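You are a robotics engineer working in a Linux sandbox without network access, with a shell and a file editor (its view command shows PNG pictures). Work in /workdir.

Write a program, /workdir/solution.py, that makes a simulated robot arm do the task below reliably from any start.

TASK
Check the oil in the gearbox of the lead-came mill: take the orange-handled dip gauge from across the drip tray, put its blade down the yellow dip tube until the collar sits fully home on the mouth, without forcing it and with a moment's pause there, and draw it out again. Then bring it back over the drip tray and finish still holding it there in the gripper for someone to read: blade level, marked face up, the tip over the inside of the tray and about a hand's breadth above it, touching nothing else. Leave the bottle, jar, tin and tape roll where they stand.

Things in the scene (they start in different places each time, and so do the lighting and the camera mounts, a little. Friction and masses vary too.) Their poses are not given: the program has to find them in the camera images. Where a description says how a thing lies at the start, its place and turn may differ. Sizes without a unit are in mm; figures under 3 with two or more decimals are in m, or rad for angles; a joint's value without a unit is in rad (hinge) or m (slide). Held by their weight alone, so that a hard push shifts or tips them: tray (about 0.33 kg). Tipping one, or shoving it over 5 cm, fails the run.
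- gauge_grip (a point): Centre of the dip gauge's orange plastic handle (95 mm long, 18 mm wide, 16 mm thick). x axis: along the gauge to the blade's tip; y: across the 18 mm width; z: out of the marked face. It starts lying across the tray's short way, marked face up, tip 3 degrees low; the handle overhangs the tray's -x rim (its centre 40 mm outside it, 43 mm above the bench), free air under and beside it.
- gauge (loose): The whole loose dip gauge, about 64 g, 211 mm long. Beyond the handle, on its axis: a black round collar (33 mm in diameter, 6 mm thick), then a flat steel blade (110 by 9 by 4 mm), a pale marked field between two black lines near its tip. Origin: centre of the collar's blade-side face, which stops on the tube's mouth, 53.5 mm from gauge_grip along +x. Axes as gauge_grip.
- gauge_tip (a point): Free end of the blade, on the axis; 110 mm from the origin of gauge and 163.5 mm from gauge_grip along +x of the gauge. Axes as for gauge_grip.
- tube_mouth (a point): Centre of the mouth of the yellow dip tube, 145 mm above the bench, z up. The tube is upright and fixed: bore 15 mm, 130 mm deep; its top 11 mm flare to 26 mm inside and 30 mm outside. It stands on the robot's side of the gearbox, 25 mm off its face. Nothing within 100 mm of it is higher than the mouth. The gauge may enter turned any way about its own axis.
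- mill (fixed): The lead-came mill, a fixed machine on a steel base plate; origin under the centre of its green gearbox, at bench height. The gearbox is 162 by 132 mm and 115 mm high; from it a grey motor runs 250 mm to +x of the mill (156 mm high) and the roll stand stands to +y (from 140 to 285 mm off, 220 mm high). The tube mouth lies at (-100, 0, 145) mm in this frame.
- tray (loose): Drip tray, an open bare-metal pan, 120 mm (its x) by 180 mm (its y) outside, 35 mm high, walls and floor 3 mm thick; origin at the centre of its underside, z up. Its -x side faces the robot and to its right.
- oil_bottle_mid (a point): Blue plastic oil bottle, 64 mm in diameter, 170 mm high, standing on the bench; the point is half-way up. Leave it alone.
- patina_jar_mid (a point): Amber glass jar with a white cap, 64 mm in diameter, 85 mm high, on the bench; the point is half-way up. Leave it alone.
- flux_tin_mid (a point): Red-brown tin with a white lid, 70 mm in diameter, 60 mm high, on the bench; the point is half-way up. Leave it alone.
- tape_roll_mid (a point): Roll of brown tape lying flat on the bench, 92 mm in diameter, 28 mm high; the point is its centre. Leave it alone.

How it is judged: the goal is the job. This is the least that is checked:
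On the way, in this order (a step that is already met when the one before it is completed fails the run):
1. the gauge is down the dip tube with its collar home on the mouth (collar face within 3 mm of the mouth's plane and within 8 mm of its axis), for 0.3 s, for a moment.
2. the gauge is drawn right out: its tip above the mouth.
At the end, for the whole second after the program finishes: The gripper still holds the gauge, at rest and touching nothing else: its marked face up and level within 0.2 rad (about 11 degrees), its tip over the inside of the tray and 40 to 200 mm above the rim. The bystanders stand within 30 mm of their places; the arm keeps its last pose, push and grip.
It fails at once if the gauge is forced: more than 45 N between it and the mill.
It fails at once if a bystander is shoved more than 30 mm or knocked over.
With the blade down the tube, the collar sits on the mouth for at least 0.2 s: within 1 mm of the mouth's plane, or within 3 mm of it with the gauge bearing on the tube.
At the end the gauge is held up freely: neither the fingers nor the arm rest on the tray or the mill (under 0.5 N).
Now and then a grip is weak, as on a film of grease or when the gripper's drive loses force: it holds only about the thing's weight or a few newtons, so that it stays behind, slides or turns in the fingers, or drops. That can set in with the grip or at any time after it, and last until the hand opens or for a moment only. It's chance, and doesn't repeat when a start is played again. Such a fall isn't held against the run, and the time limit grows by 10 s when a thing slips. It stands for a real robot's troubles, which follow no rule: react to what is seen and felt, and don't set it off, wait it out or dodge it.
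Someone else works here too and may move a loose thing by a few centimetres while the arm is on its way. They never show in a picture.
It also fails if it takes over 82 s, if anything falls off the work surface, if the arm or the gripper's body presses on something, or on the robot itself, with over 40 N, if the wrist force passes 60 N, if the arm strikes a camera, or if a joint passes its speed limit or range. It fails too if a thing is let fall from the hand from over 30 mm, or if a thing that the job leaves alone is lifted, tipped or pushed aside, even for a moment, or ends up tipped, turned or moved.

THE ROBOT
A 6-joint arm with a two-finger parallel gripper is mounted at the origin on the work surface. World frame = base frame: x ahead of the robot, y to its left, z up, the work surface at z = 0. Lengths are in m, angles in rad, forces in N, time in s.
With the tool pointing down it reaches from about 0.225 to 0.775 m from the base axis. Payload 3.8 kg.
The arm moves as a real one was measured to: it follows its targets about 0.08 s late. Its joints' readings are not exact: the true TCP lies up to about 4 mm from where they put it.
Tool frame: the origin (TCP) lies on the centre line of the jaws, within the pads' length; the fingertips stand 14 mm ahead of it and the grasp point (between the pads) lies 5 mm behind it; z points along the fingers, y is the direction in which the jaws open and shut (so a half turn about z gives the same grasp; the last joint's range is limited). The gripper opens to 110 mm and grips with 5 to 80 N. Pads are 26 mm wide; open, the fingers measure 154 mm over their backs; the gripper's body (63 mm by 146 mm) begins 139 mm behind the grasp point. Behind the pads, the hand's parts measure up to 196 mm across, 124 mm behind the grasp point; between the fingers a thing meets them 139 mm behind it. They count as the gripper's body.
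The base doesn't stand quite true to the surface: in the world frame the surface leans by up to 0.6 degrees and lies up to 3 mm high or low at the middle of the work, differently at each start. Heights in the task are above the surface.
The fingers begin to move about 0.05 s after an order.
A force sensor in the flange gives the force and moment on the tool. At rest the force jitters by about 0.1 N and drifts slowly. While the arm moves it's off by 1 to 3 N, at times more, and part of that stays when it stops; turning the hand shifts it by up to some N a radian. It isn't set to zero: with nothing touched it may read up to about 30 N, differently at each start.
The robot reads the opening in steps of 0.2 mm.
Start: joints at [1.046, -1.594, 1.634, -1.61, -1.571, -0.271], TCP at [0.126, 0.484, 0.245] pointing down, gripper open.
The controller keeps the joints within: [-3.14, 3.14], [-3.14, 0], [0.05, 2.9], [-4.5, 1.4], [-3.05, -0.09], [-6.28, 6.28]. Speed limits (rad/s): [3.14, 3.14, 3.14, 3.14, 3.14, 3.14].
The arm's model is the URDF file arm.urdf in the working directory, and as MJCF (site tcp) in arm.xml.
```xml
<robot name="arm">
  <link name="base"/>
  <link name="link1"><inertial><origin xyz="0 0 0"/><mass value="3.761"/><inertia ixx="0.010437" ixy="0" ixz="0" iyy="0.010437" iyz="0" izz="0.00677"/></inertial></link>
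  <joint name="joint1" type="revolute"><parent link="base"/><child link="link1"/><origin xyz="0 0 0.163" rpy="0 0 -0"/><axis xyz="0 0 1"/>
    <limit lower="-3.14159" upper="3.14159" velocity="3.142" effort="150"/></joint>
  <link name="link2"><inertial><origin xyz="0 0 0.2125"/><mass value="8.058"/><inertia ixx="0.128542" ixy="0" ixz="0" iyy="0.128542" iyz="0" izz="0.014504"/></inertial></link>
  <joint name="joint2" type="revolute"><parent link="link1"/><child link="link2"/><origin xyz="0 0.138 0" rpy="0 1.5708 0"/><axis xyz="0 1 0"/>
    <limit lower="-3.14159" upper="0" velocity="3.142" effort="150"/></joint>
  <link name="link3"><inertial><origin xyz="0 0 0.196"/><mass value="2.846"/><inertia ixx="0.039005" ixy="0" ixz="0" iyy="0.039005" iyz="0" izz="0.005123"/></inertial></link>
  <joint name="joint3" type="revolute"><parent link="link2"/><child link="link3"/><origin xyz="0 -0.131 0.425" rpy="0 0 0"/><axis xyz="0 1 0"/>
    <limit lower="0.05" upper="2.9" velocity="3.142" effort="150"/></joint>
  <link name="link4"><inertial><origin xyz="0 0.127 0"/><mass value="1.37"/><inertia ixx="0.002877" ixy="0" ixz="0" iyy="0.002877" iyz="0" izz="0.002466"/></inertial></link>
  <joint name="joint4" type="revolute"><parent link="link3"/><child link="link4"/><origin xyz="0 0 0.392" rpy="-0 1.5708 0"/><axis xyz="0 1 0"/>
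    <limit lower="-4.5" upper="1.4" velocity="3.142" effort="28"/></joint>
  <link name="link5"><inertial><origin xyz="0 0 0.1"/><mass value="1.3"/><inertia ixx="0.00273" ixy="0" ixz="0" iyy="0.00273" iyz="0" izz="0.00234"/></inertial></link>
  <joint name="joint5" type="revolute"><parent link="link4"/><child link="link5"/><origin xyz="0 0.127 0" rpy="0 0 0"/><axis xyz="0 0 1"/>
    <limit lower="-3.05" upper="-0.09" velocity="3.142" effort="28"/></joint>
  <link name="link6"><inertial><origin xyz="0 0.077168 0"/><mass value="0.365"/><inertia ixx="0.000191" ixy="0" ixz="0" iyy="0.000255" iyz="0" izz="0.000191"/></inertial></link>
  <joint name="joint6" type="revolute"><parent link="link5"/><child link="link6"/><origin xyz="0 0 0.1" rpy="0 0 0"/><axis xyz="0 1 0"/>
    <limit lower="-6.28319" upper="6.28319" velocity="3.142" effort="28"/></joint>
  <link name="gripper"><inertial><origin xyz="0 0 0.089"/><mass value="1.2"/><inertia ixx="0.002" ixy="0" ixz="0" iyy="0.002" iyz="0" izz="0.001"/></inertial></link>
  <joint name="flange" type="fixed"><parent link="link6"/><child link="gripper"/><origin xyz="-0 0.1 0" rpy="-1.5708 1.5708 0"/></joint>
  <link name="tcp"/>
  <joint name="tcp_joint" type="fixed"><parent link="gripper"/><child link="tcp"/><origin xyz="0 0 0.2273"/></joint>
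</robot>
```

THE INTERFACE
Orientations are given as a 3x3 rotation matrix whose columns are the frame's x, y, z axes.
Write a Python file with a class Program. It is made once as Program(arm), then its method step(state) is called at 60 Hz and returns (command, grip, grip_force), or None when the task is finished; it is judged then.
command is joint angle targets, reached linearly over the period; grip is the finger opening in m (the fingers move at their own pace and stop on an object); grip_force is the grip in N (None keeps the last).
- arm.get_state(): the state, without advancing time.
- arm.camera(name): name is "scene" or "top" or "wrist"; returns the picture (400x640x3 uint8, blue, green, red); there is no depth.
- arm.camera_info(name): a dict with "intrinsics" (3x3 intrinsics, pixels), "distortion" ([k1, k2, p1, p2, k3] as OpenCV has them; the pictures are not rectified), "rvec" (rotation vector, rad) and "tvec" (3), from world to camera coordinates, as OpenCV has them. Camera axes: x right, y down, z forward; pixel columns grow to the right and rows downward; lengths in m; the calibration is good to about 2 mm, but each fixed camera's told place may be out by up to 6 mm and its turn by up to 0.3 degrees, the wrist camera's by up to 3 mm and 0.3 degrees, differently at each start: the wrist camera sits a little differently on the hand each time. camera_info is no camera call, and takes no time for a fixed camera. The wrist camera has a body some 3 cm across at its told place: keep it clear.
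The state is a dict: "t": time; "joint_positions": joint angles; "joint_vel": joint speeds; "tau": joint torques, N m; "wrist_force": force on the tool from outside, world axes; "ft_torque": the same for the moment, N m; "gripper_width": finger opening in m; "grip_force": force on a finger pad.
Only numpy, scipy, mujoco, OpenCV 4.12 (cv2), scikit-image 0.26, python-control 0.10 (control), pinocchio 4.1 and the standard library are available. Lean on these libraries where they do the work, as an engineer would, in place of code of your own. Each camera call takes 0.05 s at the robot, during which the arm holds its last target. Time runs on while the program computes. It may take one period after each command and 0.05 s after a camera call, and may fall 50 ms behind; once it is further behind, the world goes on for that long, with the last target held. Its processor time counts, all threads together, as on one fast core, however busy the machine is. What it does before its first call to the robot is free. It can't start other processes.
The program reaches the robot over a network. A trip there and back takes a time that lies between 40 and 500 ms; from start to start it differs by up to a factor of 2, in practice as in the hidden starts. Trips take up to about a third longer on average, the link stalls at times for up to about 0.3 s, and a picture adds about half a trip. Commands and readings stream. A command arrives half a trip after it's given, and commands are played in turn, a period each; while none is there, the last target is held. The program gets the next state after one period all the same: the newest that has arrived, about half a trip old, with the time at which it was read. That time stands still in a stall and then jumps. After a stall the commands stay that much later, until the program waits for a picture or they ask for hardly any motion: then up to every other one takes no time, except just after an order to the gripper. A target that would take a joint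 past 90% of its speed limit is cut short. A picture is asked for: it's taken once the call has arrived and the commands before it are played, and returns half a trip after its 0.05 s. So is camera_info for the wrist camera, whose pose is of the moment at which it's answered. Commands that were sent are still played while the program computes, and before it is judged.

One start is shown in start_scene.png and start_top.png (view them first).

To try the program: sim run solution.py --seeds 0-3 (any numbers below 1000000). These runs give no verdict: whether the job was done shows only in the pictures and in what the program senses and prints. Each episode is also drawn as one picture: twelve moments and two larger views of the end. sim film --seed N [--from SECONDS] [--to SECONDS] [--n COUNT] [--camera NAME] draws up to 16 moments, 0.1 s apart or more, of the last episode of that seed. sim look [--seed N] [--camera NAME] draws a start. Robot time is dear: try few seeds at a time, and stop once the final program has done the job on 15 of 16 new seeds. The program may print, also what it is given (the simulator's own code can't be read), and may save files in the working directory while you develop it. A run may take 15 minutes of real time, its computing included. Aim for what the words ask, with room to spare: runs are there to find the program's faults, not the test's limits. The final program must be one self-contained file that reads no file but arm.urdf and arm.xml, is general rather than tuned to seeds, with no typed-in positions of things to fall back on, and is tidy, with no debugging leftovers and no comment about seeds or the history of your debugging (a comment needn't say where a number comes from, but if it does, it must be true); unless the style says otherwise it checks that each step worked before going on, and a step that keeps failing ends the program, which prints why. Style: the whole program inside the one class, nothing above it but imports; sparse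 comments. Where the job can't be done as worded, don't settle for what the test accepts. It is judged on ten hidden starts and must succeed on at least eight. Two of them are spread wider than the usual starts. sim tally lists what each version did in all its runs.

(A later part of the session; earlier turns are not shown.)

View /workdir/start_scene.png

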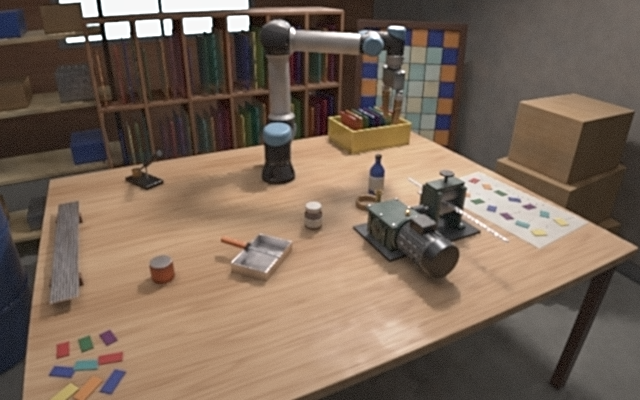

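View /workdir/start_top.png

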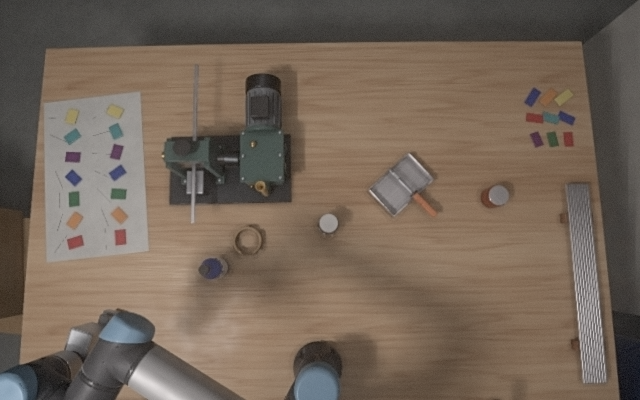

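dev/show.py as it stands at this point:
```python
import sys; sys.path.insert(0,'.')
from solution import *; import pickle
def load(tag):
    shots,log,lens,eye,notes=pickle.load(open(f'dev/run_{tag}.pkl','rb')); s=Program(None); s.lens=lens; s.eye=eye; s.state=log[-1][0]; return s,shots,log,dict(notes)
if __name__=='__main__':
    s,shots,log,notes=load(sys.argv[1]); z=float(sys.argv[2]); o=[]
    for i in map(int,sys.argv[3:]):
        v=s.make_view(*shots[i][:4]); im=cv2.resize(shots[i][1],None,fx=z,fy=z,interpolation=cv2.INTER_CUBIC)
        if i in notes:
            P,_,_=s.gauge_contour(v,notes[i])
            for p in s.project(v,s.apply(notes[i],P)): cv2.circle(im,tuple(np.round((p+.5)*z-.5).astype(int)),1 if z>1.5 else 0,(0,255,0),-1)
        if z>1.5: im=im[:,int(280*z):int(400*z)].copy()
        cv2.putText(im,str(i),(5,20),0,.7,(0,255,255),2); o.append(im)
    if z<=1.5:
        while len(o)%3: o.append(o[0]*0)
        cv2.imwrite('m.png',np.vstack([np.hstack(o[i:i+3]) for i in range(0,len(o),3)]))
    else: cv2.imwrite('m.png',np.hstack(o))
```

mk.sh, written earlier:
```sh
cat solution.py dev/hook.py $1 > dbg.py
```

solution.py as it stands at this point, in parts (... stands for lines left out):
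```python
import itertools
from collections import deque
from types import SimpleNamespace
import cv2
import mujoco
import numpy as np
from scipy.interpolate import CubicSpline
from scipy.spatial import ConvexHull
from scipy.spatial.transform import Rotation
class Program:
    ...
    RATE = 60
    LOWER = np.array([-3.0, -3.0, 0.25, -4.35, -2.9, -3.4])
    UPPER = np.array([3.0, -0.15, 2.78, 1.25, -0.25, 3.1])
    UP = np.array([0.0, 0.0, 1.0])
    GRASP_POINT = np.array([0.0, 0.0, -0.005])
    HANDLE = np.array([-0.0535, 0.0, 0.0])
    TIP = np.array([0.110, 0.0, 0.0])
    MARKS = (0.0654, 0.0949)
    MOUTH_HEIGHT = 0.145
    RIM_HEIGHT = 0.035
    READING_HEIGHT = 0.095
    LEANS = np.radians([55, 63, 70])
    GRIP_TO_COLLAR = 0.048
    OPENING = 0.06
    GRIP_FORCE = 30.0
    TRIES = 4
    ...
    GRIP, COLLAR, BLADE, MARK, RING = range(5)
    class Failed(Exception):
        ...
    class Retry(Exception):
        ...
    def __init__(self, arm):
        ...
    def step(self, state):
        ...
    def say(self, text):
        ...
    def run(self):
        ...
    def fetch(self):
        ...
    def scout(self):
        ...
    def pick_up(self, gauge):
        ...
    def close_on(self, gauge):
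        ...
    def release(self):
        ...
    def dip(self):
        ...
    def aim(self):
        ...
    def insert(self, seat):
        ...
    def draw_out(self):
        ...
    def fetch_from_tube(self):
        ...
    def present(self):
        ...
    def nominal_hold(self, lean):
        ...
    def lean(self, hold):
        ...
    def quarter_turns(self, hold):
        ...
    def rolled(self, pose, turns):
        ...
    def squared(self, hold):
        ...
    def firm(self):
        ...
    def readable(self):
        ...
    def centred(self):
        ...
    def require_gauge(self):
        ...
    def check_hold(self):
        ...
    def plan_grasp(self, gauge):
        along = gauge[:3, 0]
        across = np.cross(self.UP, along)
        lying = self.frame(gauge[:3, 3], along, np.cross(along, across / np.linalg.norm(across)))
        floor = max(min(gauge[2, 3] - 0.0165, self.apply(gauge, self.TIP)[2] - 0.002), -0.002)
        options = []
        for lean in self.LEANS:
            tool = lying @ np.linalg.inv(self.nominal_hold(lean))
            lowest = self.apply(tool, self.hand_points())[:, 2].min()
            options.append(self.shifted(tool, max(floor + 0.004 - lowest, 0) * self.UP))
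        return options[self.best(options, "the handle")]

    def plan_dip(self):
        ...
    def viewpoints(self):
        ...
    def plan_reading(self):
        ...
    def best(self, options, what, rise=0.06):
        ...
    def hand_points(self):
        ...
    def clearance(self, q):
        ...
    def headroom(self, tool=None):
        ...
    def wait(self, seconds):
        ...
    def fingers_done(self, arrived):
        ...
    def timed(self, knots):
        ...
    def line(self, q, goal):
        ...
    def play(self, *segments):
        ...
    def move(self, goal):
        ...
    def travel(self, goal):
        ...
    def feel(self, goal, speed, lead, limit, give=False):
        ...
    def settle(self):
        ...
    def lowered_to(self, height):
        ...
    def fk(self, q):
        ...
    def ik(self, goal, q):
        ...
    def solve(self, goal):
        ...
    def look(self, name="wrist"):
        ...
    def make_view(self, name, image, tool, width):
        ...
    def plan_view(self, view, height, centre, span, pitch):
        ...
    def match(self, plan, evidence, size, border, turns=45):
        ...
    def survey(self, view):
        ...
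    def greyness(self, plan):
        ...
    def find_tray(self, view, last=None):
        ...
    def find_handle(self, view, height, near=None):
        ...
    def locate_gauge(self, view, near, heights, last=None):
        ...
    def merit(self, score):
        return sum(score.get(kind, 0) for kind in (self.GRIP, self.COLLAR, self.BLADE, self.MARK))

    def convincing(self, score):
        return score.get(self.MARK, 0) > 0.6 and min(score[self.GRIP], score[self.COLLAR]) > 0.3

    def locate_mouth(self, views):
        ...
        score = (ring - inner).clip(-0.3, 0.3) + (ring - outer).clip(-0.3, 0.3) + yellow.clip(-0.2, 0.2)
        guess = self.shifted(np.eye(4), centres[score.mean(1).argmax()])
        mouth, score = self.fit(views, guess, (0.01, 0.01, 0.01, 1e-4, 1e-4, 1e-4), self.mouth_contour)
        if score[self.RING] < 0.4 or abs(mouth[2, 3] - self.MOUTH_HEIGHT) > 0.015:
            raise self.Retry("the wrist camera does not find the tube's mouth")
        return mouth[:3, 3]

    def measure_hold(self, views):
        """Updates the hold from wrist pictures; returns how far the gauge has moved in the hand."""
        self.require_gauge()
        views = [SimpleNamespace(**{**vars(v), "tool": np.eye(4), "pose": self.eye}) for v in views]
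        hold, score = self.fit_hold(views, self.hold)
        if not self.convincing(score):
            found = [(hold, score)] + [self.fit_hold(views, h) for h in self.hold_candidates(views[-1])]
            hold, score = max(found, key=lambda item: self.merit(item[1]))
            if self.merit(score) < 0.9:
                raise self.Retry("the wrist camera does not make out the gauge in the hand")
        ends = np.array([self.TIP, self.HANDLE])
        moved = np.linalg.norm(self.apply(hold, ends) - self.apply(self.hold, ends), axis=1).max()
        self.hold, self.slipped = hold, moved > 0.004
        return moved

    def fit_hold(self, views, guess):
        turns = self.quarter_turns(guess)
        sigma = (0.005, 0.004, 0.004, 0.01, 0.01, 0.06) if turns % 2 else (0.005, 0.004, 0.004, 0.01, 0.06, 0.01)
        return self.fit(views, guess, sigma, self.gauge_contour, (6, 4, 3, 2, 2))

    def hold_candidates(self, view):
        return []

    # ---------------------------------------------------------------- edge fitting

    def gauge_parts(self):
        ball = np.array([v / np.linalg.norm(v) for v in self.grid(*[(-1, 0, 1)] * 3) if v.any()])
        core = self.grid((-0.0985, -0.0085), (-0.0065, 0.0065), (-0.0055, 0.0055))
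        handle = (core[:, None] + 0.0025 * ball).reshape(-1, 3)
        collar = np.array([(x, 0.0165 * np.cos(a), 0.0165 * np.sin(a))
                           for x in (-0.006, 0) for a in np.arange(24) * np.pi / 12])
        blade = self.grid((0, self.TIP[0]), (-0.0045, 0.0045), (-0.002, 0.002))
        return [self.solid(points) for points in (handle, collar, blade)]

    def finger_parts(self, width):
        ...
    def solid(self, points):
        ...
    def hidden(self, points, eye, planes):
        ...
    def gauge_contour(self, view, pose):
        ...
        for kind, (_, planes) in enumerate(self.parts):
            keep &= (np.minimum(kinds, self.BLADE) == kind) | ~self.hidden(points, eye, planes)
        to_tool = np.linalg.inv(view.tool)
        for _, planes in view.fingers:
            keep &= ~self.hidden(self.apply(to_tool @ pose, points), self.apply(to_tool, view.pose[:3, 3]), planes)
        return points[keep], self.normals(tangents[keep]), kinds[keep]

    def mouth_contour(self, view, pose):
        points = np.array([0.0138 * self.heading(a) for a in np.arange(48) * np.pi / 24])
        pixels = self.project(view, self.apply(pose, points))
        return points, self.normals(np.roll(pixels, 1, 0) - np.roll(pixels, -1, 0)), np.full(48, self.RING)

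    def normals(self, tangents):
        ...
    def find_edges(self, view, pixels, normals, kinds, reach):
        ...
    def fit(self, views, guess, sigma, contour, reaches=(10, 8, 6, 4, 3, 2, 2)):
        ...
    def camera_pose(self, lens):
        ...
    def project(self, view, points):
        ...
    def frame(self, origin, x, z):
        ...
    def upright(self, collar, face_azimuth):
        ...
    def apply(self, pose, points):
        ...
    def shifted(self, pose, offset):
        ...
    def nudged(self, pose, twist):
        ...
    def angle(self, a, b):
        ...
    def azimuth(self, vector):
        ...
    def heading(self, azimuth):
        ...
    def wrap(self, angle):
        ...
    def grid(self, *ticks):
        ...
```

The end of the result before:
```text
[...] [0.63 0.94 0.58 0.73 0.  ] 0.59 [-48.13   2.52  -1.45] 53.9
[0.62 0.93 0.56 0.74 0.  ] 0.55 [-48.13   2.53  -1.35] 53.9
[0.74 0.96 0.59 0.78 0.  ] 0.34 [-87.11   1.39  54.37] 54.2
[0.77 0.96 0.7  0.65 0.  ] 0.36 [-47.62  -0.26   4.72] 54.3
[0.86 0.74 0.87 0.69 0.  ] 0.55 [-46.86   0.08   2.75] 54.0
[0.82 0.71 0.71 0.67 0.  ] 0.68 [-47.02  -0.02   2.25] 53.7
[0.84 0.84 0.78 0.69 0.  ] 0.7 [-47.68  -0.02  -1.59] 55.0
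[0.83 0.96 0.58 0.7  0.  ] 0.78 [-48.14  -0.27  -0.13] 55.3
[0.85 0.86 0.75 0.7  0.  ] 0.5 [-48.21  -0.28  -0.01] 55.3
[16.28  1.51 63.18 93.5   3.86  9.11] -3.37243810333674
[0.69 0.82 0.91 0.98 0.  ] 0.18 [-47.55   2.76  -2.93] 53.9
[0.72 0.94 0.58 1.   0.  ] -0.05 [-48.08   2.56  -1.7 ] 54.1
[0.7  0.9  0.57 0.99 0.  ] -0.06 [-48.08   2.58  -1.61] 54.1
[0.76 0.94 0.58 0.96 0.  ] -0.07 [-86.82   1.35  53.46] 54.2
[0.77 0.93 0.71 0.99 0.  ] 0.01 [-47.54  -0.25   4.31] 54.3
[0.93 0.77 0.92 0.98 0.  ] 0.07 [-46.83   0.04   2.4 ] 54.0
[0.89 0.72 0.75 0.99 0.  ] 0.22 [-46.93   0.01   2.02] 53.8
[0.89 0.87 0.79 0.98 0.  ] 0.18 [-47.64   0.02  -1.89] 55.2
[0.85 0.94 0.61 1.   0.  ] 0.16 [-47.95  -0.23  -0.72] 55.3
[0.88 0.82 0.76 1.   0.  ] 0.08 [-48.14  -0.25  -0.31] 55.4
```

```bash
cd /workdir; python - <<'E'
s=open('solution.py').read()
def rep(a,b):
    global s
    assert s.count(a)==1,(a,s.count(a)); s=s.replace(a,b)
rep("(0.0654, 0.0949)","(0.0632, 0.0935)")
rep("""(-0.0985, -0.0085), (-0.0065, 0.0065), (-0.0055, 0.0055))""","(-0.0975, -0.0095), (-0.0055, 0.0055), (-0.0045, 0.0045))")
rep("0.0025 * ball","0.0035 * ball")
rep("""        collar = np.array([(x, 0.0165 * np.cos(a), 0.0165 * np.sin(a))
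                           for x in (-0.006, 0) for a in np.arange(24) * np.pi / 12])""","""        profile = ((-0.006, 0.0148), (-0.0045, 0.0163), (-0.0015, 0.0163), (0, 0.0148))
        collar = np.array([(x, r * np.cos(a), r * np.sin(a))
                           for x, r in profile for a in np.arange(24) * np.pi / 12])""")
rep("score.get(self.MARK, 0) > 0.6 and min(score[self.GRIP], score[self.COLLAR]) > 0.3","score[self.MARK] > 0.75 and score[self.COLLAR] > 0.62 and score[self.GRIP] > 0.4")
rep("score.get(kind, 0) for","score[kind] for")
open('solution.py','w').write(s)
E
cat > dev/inj.py <<'E'
Hook=Program
class Program(Hook):
    def say(s,t):
        super().say(t)
        if 'picked up' in t and 't0' not in s.inj: s.inj['t0']=len(s.log)
        if 'hold #' in t and 't0' in s.inj:
            s.inj['n']=s.inj.get('n',0)+1
    def inject(s,st,r):
        if 't0' in s.inj and 50<len(s.log)-s.inj['t0']<50+DUR: return r[0],W,5
        return r
    def dip(s):
        yield from s.travel(s.shifted(s.fk(s.q),s.UP*.3))
        yield from s.wait(1); yield from s.look()
        s.face_azimuth=s.plan_dip(); p=s.viewpoints()
        yield from s.travel(s.shifted(p[0],s.UP*.03)); yield from s.look()
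        yield from s.move(s.shifted(p[1],s.UP*.03)); yield from s.look()
        for k in range(5):
            s.inj['t0']=len(s.log)-50; globals()['DUR']=8+k*2
            yield from s.wait(.7); yield from s.look()
        return True
DUR=30; W=0.0181
E
sh mk.sh dev/inj.py; sim run dbg.py --seeds 4
```

```text
seed 4: ran (24.47 s, 0.64 s of it while the program computed)
  peaks (forces smoothed over 0.04 s; joint_speed as a share of its limit): {'wrist_N': 2.92, 'joint_speed': 0.65}
  printed:
    tag 19014
      3.6 s     gauge #1 [ 478.81 -380.04   42.78] pitch -2.9 [0.57 0.65 0.43 0.98]
      6.1 s     gauge #2 [ 482.61 -378.63   46.33] pitch -3.5 [0.76 0.92 0.72 0.89]
      8.1 s     feel False left [-0.  0.  0.] maxF [1.32 0.96 1.6 ]
      9.1 s     hold #3 moved 1.7 lean 54.9 q0 gp [-48.38   1.62   7.08] [0.62 0.92 0.55 0.92] F 30.0
     10.0 s     hold #4 moved 0.2 lean 54.8 q0 gp [-48.33   1.54   6.95] [0.7  0.92 0.63 0.92] F 30.0
     10.0 s  gauge picked up
seed 4 drawn, picture: /workdir/pics/film_6_4.png
1 run
```

```bash
cd /workdir; python dev/show.py 19014 1 4 5 6 7 8 9 10 11 12; python - <<'E'
import sys; sys.path.insert(0,'dev')
from show import *
s,shots,log,_=load(19014)
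for st,q in log[::4]:
    if 10.6<st['t']<12: print(round(st['t'],2),st['gripper_width'],round(st['grip_force'],2))
E
```

View /workdir/m.png

```text
10.64 0.015903 30.0
10.72 0.015903 30.0
10.78 0.015903 30.0
10.84 0.015903 30.0
10.91 0.015903 30.0
10.97 0.015903 30.0
11.04 0.017613 3.97
11.11 0.017955000000000002 0.36
11.18 0.018126 0.1
11.24 0.018126 0.0
11.31 0.018126 0.0
11.38 0.018126 0.0
11.44 0.018126 0.0
11.52 0.018126 0.0
11.57 0.007866 0.0
11.65 0.0017100000000000001 0.0
11.71 0.000513 0.0
11.78 0.000513 0.0
11.84 0.000513 0.0
11.91 0.000513 0.0
11.97 0.000513 0.0
```

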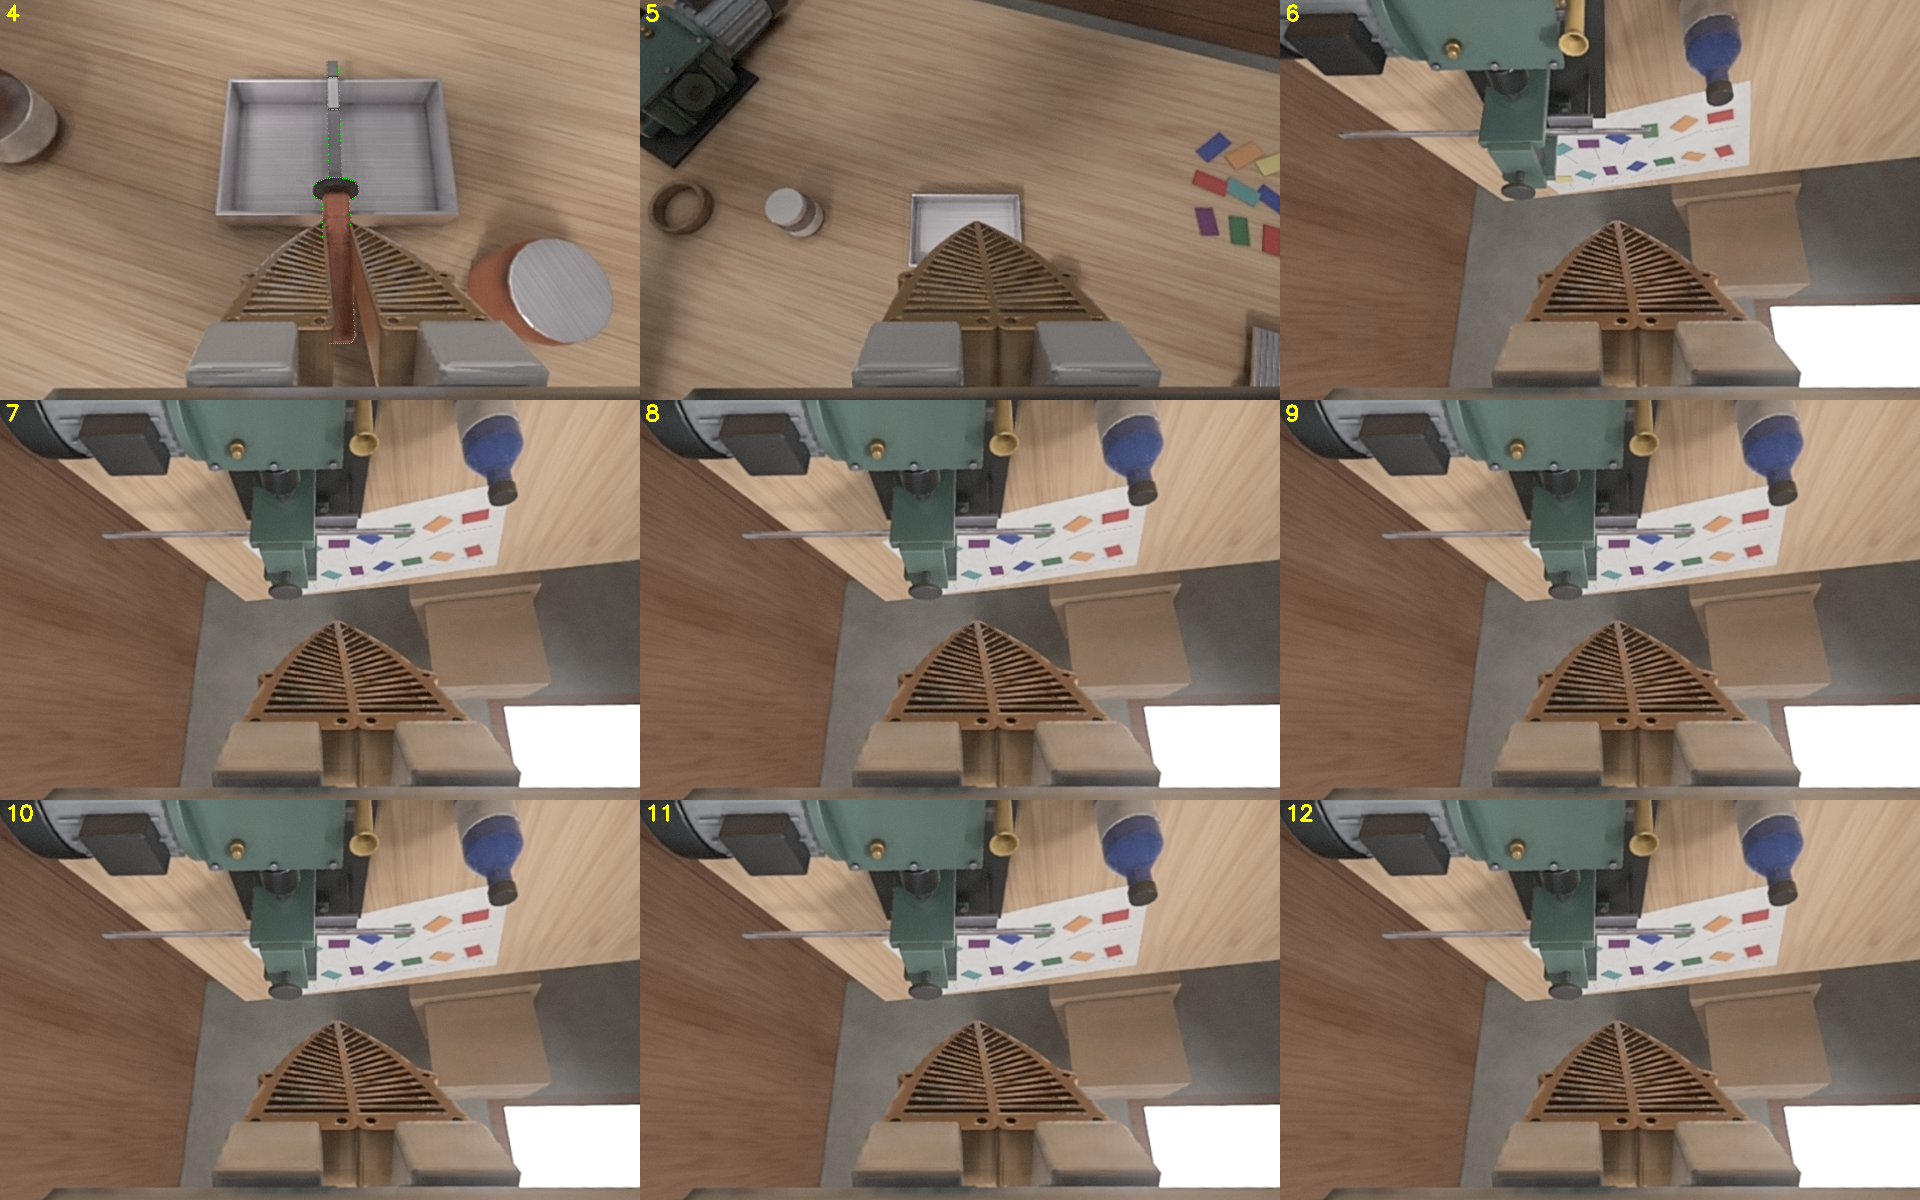

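```bash
cd /workdir; python - <<'E'
s=open('solution.py').read()
def rep(a,b):
    global s
    assert s.count(a)==1,(a,s.count(a)); s=s.replace(a,b)
rep("""        floor = max(min(gauge[2, 3] - 0.0165, self.apply(gauge, self.TIP)[2] - 0.002), -0.002)
""","""        in_tray = np.all(np.abs(self.apply(np.linalg.inv(self.tray), gauge[:3, 3])[:2]) < (0.1, 0.13))
        floor = 0.003 if in_tray else gauge[2, 3] - 0.0165
""")
open('solution.py','w').write(s)
E
cat > dev/inj.py <<'E'
Hook=Program
class Program(Hook):
    def inject(s,st,r):
        if 't0' in s.inj and 0<len(s.log)-s.inj['t0']<DUR: return r[0],W,5
        return r
    def dip(s):
        s.face_azimuth=s.plan_dip(); p=s.viewpoints(); A=s.shifted(s.fk(s.q),s.UP*.3)
        for k in range(4):
            yield from s.travel(A)
            s.inj['t0']=len(s.log)
            yield from s.wait(.7); yield from s.look()
            if s.state['gripper_width']<.008: break
            yield from s.travel(s.shifted(p[0],s.UP*.03)); yield from s.look()
            T=s.frame(s.mouth+[-.07,0,.19],[-1,0,0],[0,0,-1])
            yield from s.travel(T); yield from s.look()
        yield from s.look('top')
        return True
DUR=13; W=0.0178
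E
sh mk.sh dev/inj.py; sim run dbg.py --seeds 5
```

View /workdir/pics/film_6_4.png

```text
seed 5: ran (42.86 s, 0.57 s of it while the program computed)
  peaks (forces smoothed over 0.04 s; joint_speed as a share of its limit): {'wrist_N': 2.77, 'joint_speed': 0.65}
  printed:
    tag 3800
      3.4 s     gauge #1 [ 396.65 -298.3    37.06] pitch -2.4 [0.84 0.75 0.31 1.  ]
      6.0 s     gauge #2 [ 402.47 -294.82   37.26] pitch -2.2 [0.85 0.91 0.57 1.  ]
      7.9 s     feel False left [-0.  0.  0.] maxF [2.66 0.7  1.8 ]
      9.0 s     hold #3 moved 4.0 lean 54.6 q0 gp [-46.62   2.53  -2.74] [0.67 0.92 0.57 1.  ] F 26.1
      9.9 s     hold #4 moved 4.3 lean 57.3 q0 gp [-46.85   2.85   0.44] [0.6  0.66 0.52 0.48] F 26.1
      9.9 s  gauge picked up
seed 5 drawn, picture: /workdir/pics/film_7_5.png
1 run
```

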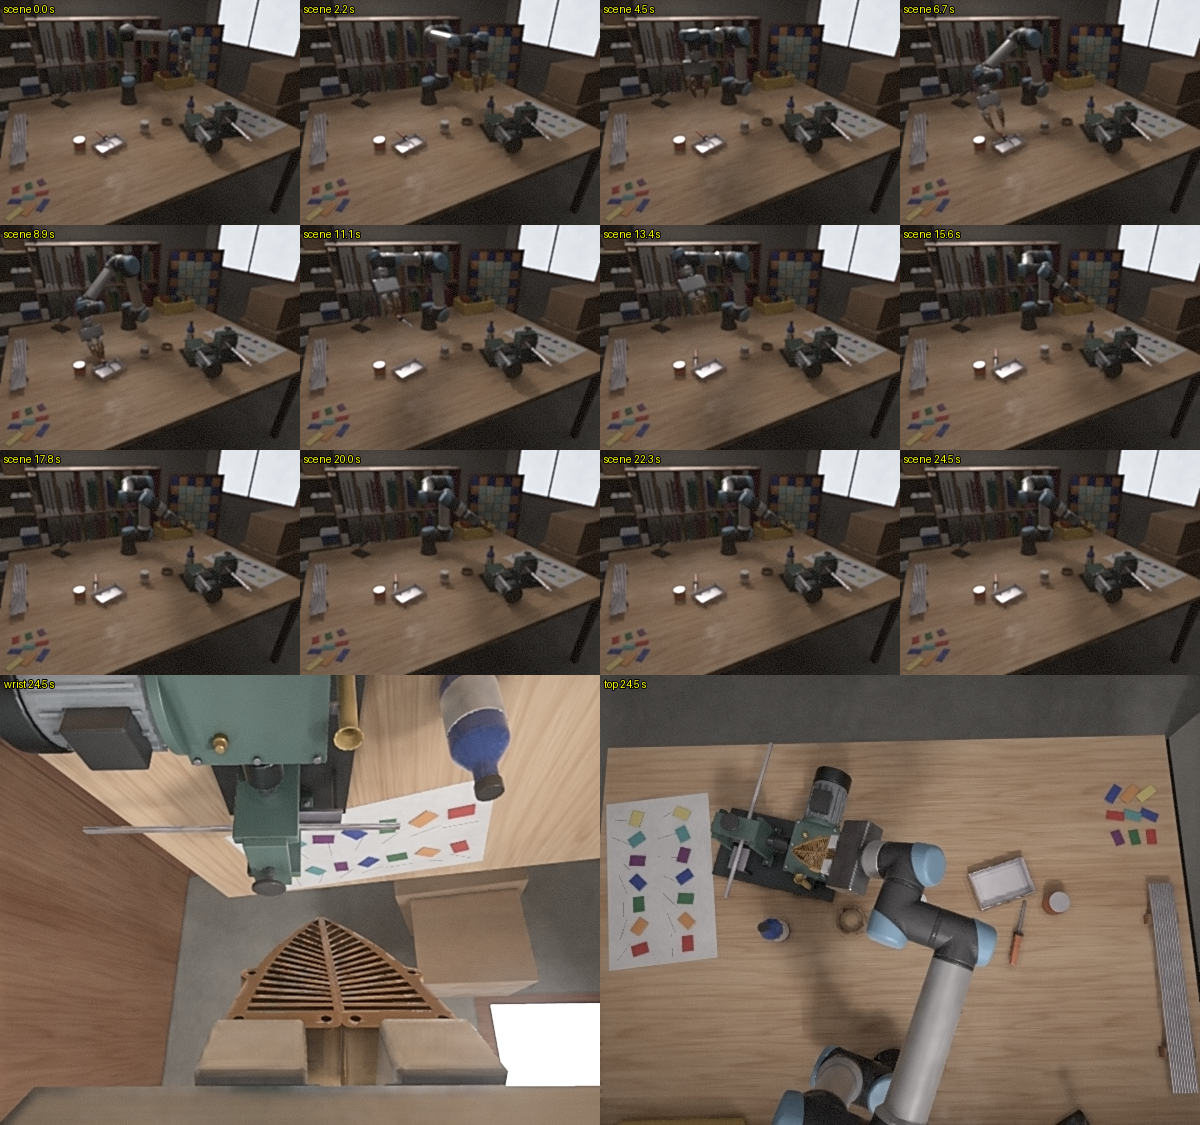

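```bash
cd /workdir; python dev/show.py 3800 3 3 4 5 6 7 8 9 10 11 12 13 14 15 16; python -c "
import cv2,numpy as np
m=cv2.imread('m.png'); cv2.imwrite('m.png',np.vstack([m[:,:2520],m[:,2520:]])[::1]) ;m=cv2.imread('m.png');cv2.imwrite('m.png',cv2.resize(m,None,fx=.75,fy=.75,interpolation=cv2.INTER_AREA))"
```

View /workdir/m.png

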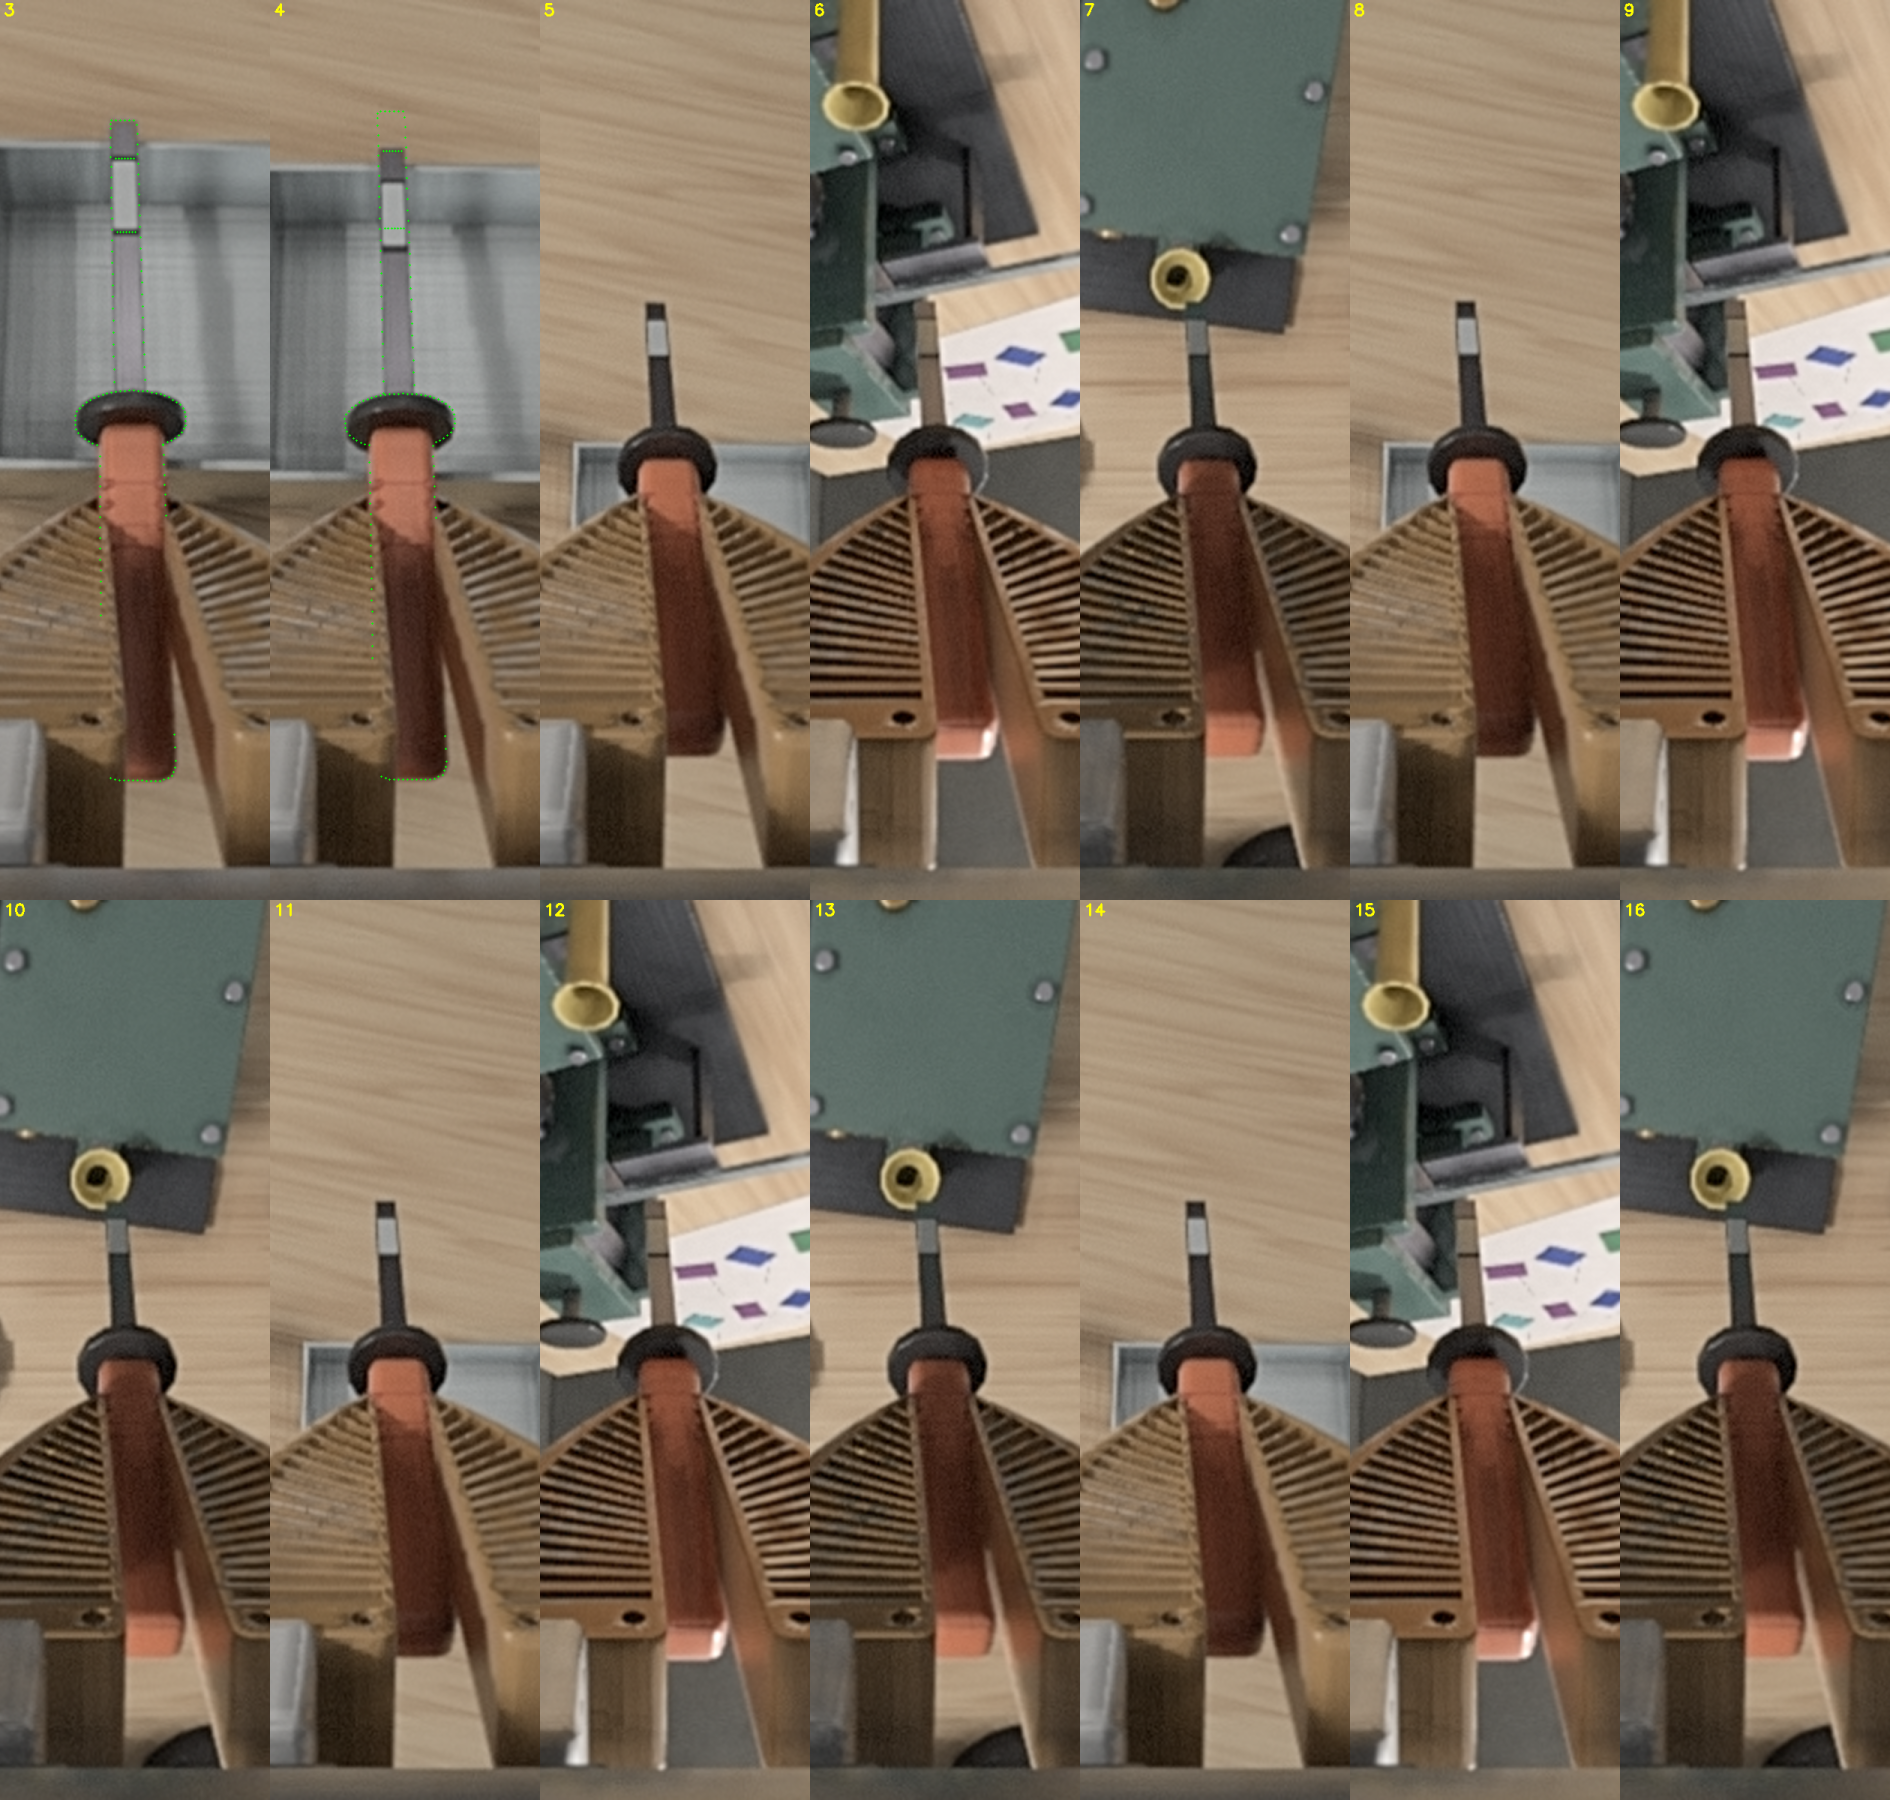

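```bash
cd /workdir; python - <<'E'
s=open('solution.py').read()
def rep(a,b):
    global s
    assert s.count(a)==1,(a,s.count(a)); s=s.replace(a,b)
a=s.index("    def measure_hold("); b=s.index("    # ---------------------------------------------------------------- edge fitting")
s=s[:a]+'''    def measure_hold(self, views, sunk=False):
        """Updates the hold from wrist pictures; returns how far the gauge has moved in the hand.

        With `sunk` the blade is in the tube: it cannot be seen, and the gauge can only slide.
        """
        self.require_gauge()
        views = [SimpleNamespace(**{**vars(v), "tool": np.eye(4), "pose": self.eye}) for v in views]
        if sunk:
            found = [self.fit(views, self.nudged(self.hold, [slide, 0, 0, 0, 0, 0]),
                              (0.005, 0.001, 0.001, 0.003, 0.003, 0.003), self.sunk_contour, (5, 3, 2, 2))
                     for slide in (0, -0.005, 0.005, -0.01, -0.016)]
        else:
            found = [self.fit_hold(views, self.hold)]
            if not self.convincing(found[0][1]):
                found += [self.fit_hold(views, guess) for guess in self.hold_candidates(views[-1])]
        hold, score = max(found, key=lambda item: self.merit(item[1]))
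        if self.merit(score) < (0.8 if sunk else 1.2):
            raise self.Retry("the wrist camera does not make out the gauge in the hand")
        ends = np.array([self.TIP, self.HANDLE])
        moved = np.linalg.norm(self.apply(hold, ends) - self.apply(self.hold, ends), axis=1).max()
        self.hold = hold
        return moved

    def fit_hold(self, views, guess):
        swing = np.maximum(0.06 * np.abs(guess[1, :3]), 0.008)
        return self.fit(views, guess, np.r_[0.005, 0.004, 0.004, swing], self.gauge_contour, (7, 5, 3, 2, 2))

    def hold_candidates(self, view, count=8):
        """Likeliest holds among all the ways the gauge can swing and slide between the pads."""
        image = view.image / (cv2.blur(view.image.mean(2), (9, 9))[..., None] + 25)
        across, down = (cv2.Sobel(image, -1, dx, 1 - dx, scale=1 / 8) for dx in (1, 0))
        edges = []
        for angle in np.arange(4) * np.pi / 4:
            slope = across * np.float32(np.cos(angle)) + down * np.float32(np.sin(angle))
            clarity = ((np.sqrt(slope.mean(2) ** 2 + 12 * slope.var(2)) - 0.02) / 0.1).clip(0, 1)
            clarity = cv2.dilate(clarity, np.ones((3, 3))) - 0.5 * cv2.blur(clarity, (15, 15))
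            edges.append(np.where(view.free, cv2.GaussianBlur(clarity, (0, 0), 0.8), 0.25))
        edges, bare = np.array(edges), SimpleNamespace(**{**vars(view), "fingers": []})
        slides, found = self.grid(np.arange(-0.036, 0.056, 0.002), (0,), np.arange(-0.016, 0.017, 0.003)), []
        for lean in np.radians(np.arange(-60, 110, 2)):
            plain = self.nominal_hold(lean)
            hold = self.rolled(plain, self.quarter_turns(self.hold))
            points, normals, kinds = (a[::2] for a in self.gauge_contour(bare, hold))
            groups = 2 * kinds + (np.abs(normals[:, 1]) > 0.7)
            offsets = slides @ plain[:3, :3].T
            pixels = self.project(view, self.apply(hold, points) + offsets[:, None])
            u, v = np.moveaxis((pixels + 0.5).astype(int).clip(0, [639, 399]), 2, 0)
            turn = np.round(np.arctan2(normals[:, 1], normals[:, 0]) / (np.pi / 4)).astype(int) % 4
            score = (edges[turn, v, u] - 0.25) @ (1 / np.bincount(groups)[groups].clip(4))
            found.append((score.max(), self.shifted(hold, offsets[score.argmax()])))
        return [hold for _, hold in sorted(found, key=lambda item: -item[0])[:count]]

'''+s[b:]
rep('''    def mouth_contour(''','''    def sunk_contour(self, view, pose):
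        points, normals, kinds = self.gauge_contour(view, pose)
        keep = kinds < self.BLADE
        return points[keep], normals[keep], kinds[keep]

    def mouth_contour(''')
open('solution.py','w').write(s)
E
cat > dev/t5.py <<'E'
import sys,time; sys.path.insert(0,'dev')
from show import *
np.set_printoptions(precision=2,suppress=True); o=[]
for tag,ii in eval(sys.argv[1]):
  s,shots,log,notes=load(tag); s.state=dict(gripper_width=.016); y=shots[4][5][1,3]; s.eye[1,3]-=y
  for i in ii:
    s.hold=s.nominal_hold(1.5); v=s.make_view(*shots[i][:4]); t=time.process_time()
    s.measure_hold([v]); t=time.process_time()-t; G=v.tool@s.hold
    _,sc=s.fit([v],G,[1e-4]*6,s.gauge_contour,(2,))
    print(tag,i,np.degrees(s.lean(s.hold)).round(1),s.apply(np.linalg.inv(s.hold),s.GRASP_POINT)*1e3,np.array(list(sc.values())),round(t,2))
    z=2.2; im=cv2.resize(shots[i][1],None,fx=z,fy=z,interpolation=cv2.INTER_CUBIC); P,_,_=s.gauge_contour(v,G)
    for p in s.project(v,s.apply(G,P)): cv2.circle(im,tuple(np.round((p+.5)*z-.5).astype(int)),1,(0,255,0),-1)
    o.append(im[:,int(295*z):int(385*z)])
cv2.imwrite('m.png',np.hstack(o))
E
OMP_NUM_THREADS=1 python dev/t5.py "((3800,(3,4,5,6,7)),(8406,(4,5,7,13)),(2474,(5,7)))"
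```

View /workdir/m.png

```text
3800 3 54.6 [-46.59  -0.14  -2.81] [0.88 0.91 0.57 1.   0.  ] 0.68
3800 4 50.2 [-46.76  -0.02  -2.02] [0.89 0.9  0.76 0.92 0.  ] 0.62
3800 5 24.0 [-47.52   0.15   0.15] [0.95 0.81 0.89 0.54 0.  ] 0.59
3800 6 24.3 [-46.04   0.18  -0.98] [0.95 0.8  0.84 0.99 0.  ] 0.64
3800 7 24.5 [-47.81   0.3    0.58] [0.86 0.85 0.79 0.92 0.  ] 0.63
8406 4 49.0 [-45.89  -0.51  -4.87] [0.89 0.86 0.6  0.95 0.  ] 0.6
8406 5 48.9 [-45.1   -0.3   -6.32] [0.88 0.87 0.91 0.97 0.  ] 0.63
8406 7 48.9 [-45.05  -0.36  -6.5 ] [0.87 0.78 0.88 0.99 0.  ] 0.72
8406 13 54.1 [-48.12  -0.57  -1.58] [0.87 0.9  0.57 0.99 0.  ] 0.58
2474 5 54.0 [-46.82   0.03   2.33] [0.93 0.77 0.91 0.99 0.  ] 0.88
2474 7 54.0 [-46.93   0.02   2.6 ] [0.91 0.67 0.74 1.   0.  ] 0.88
```

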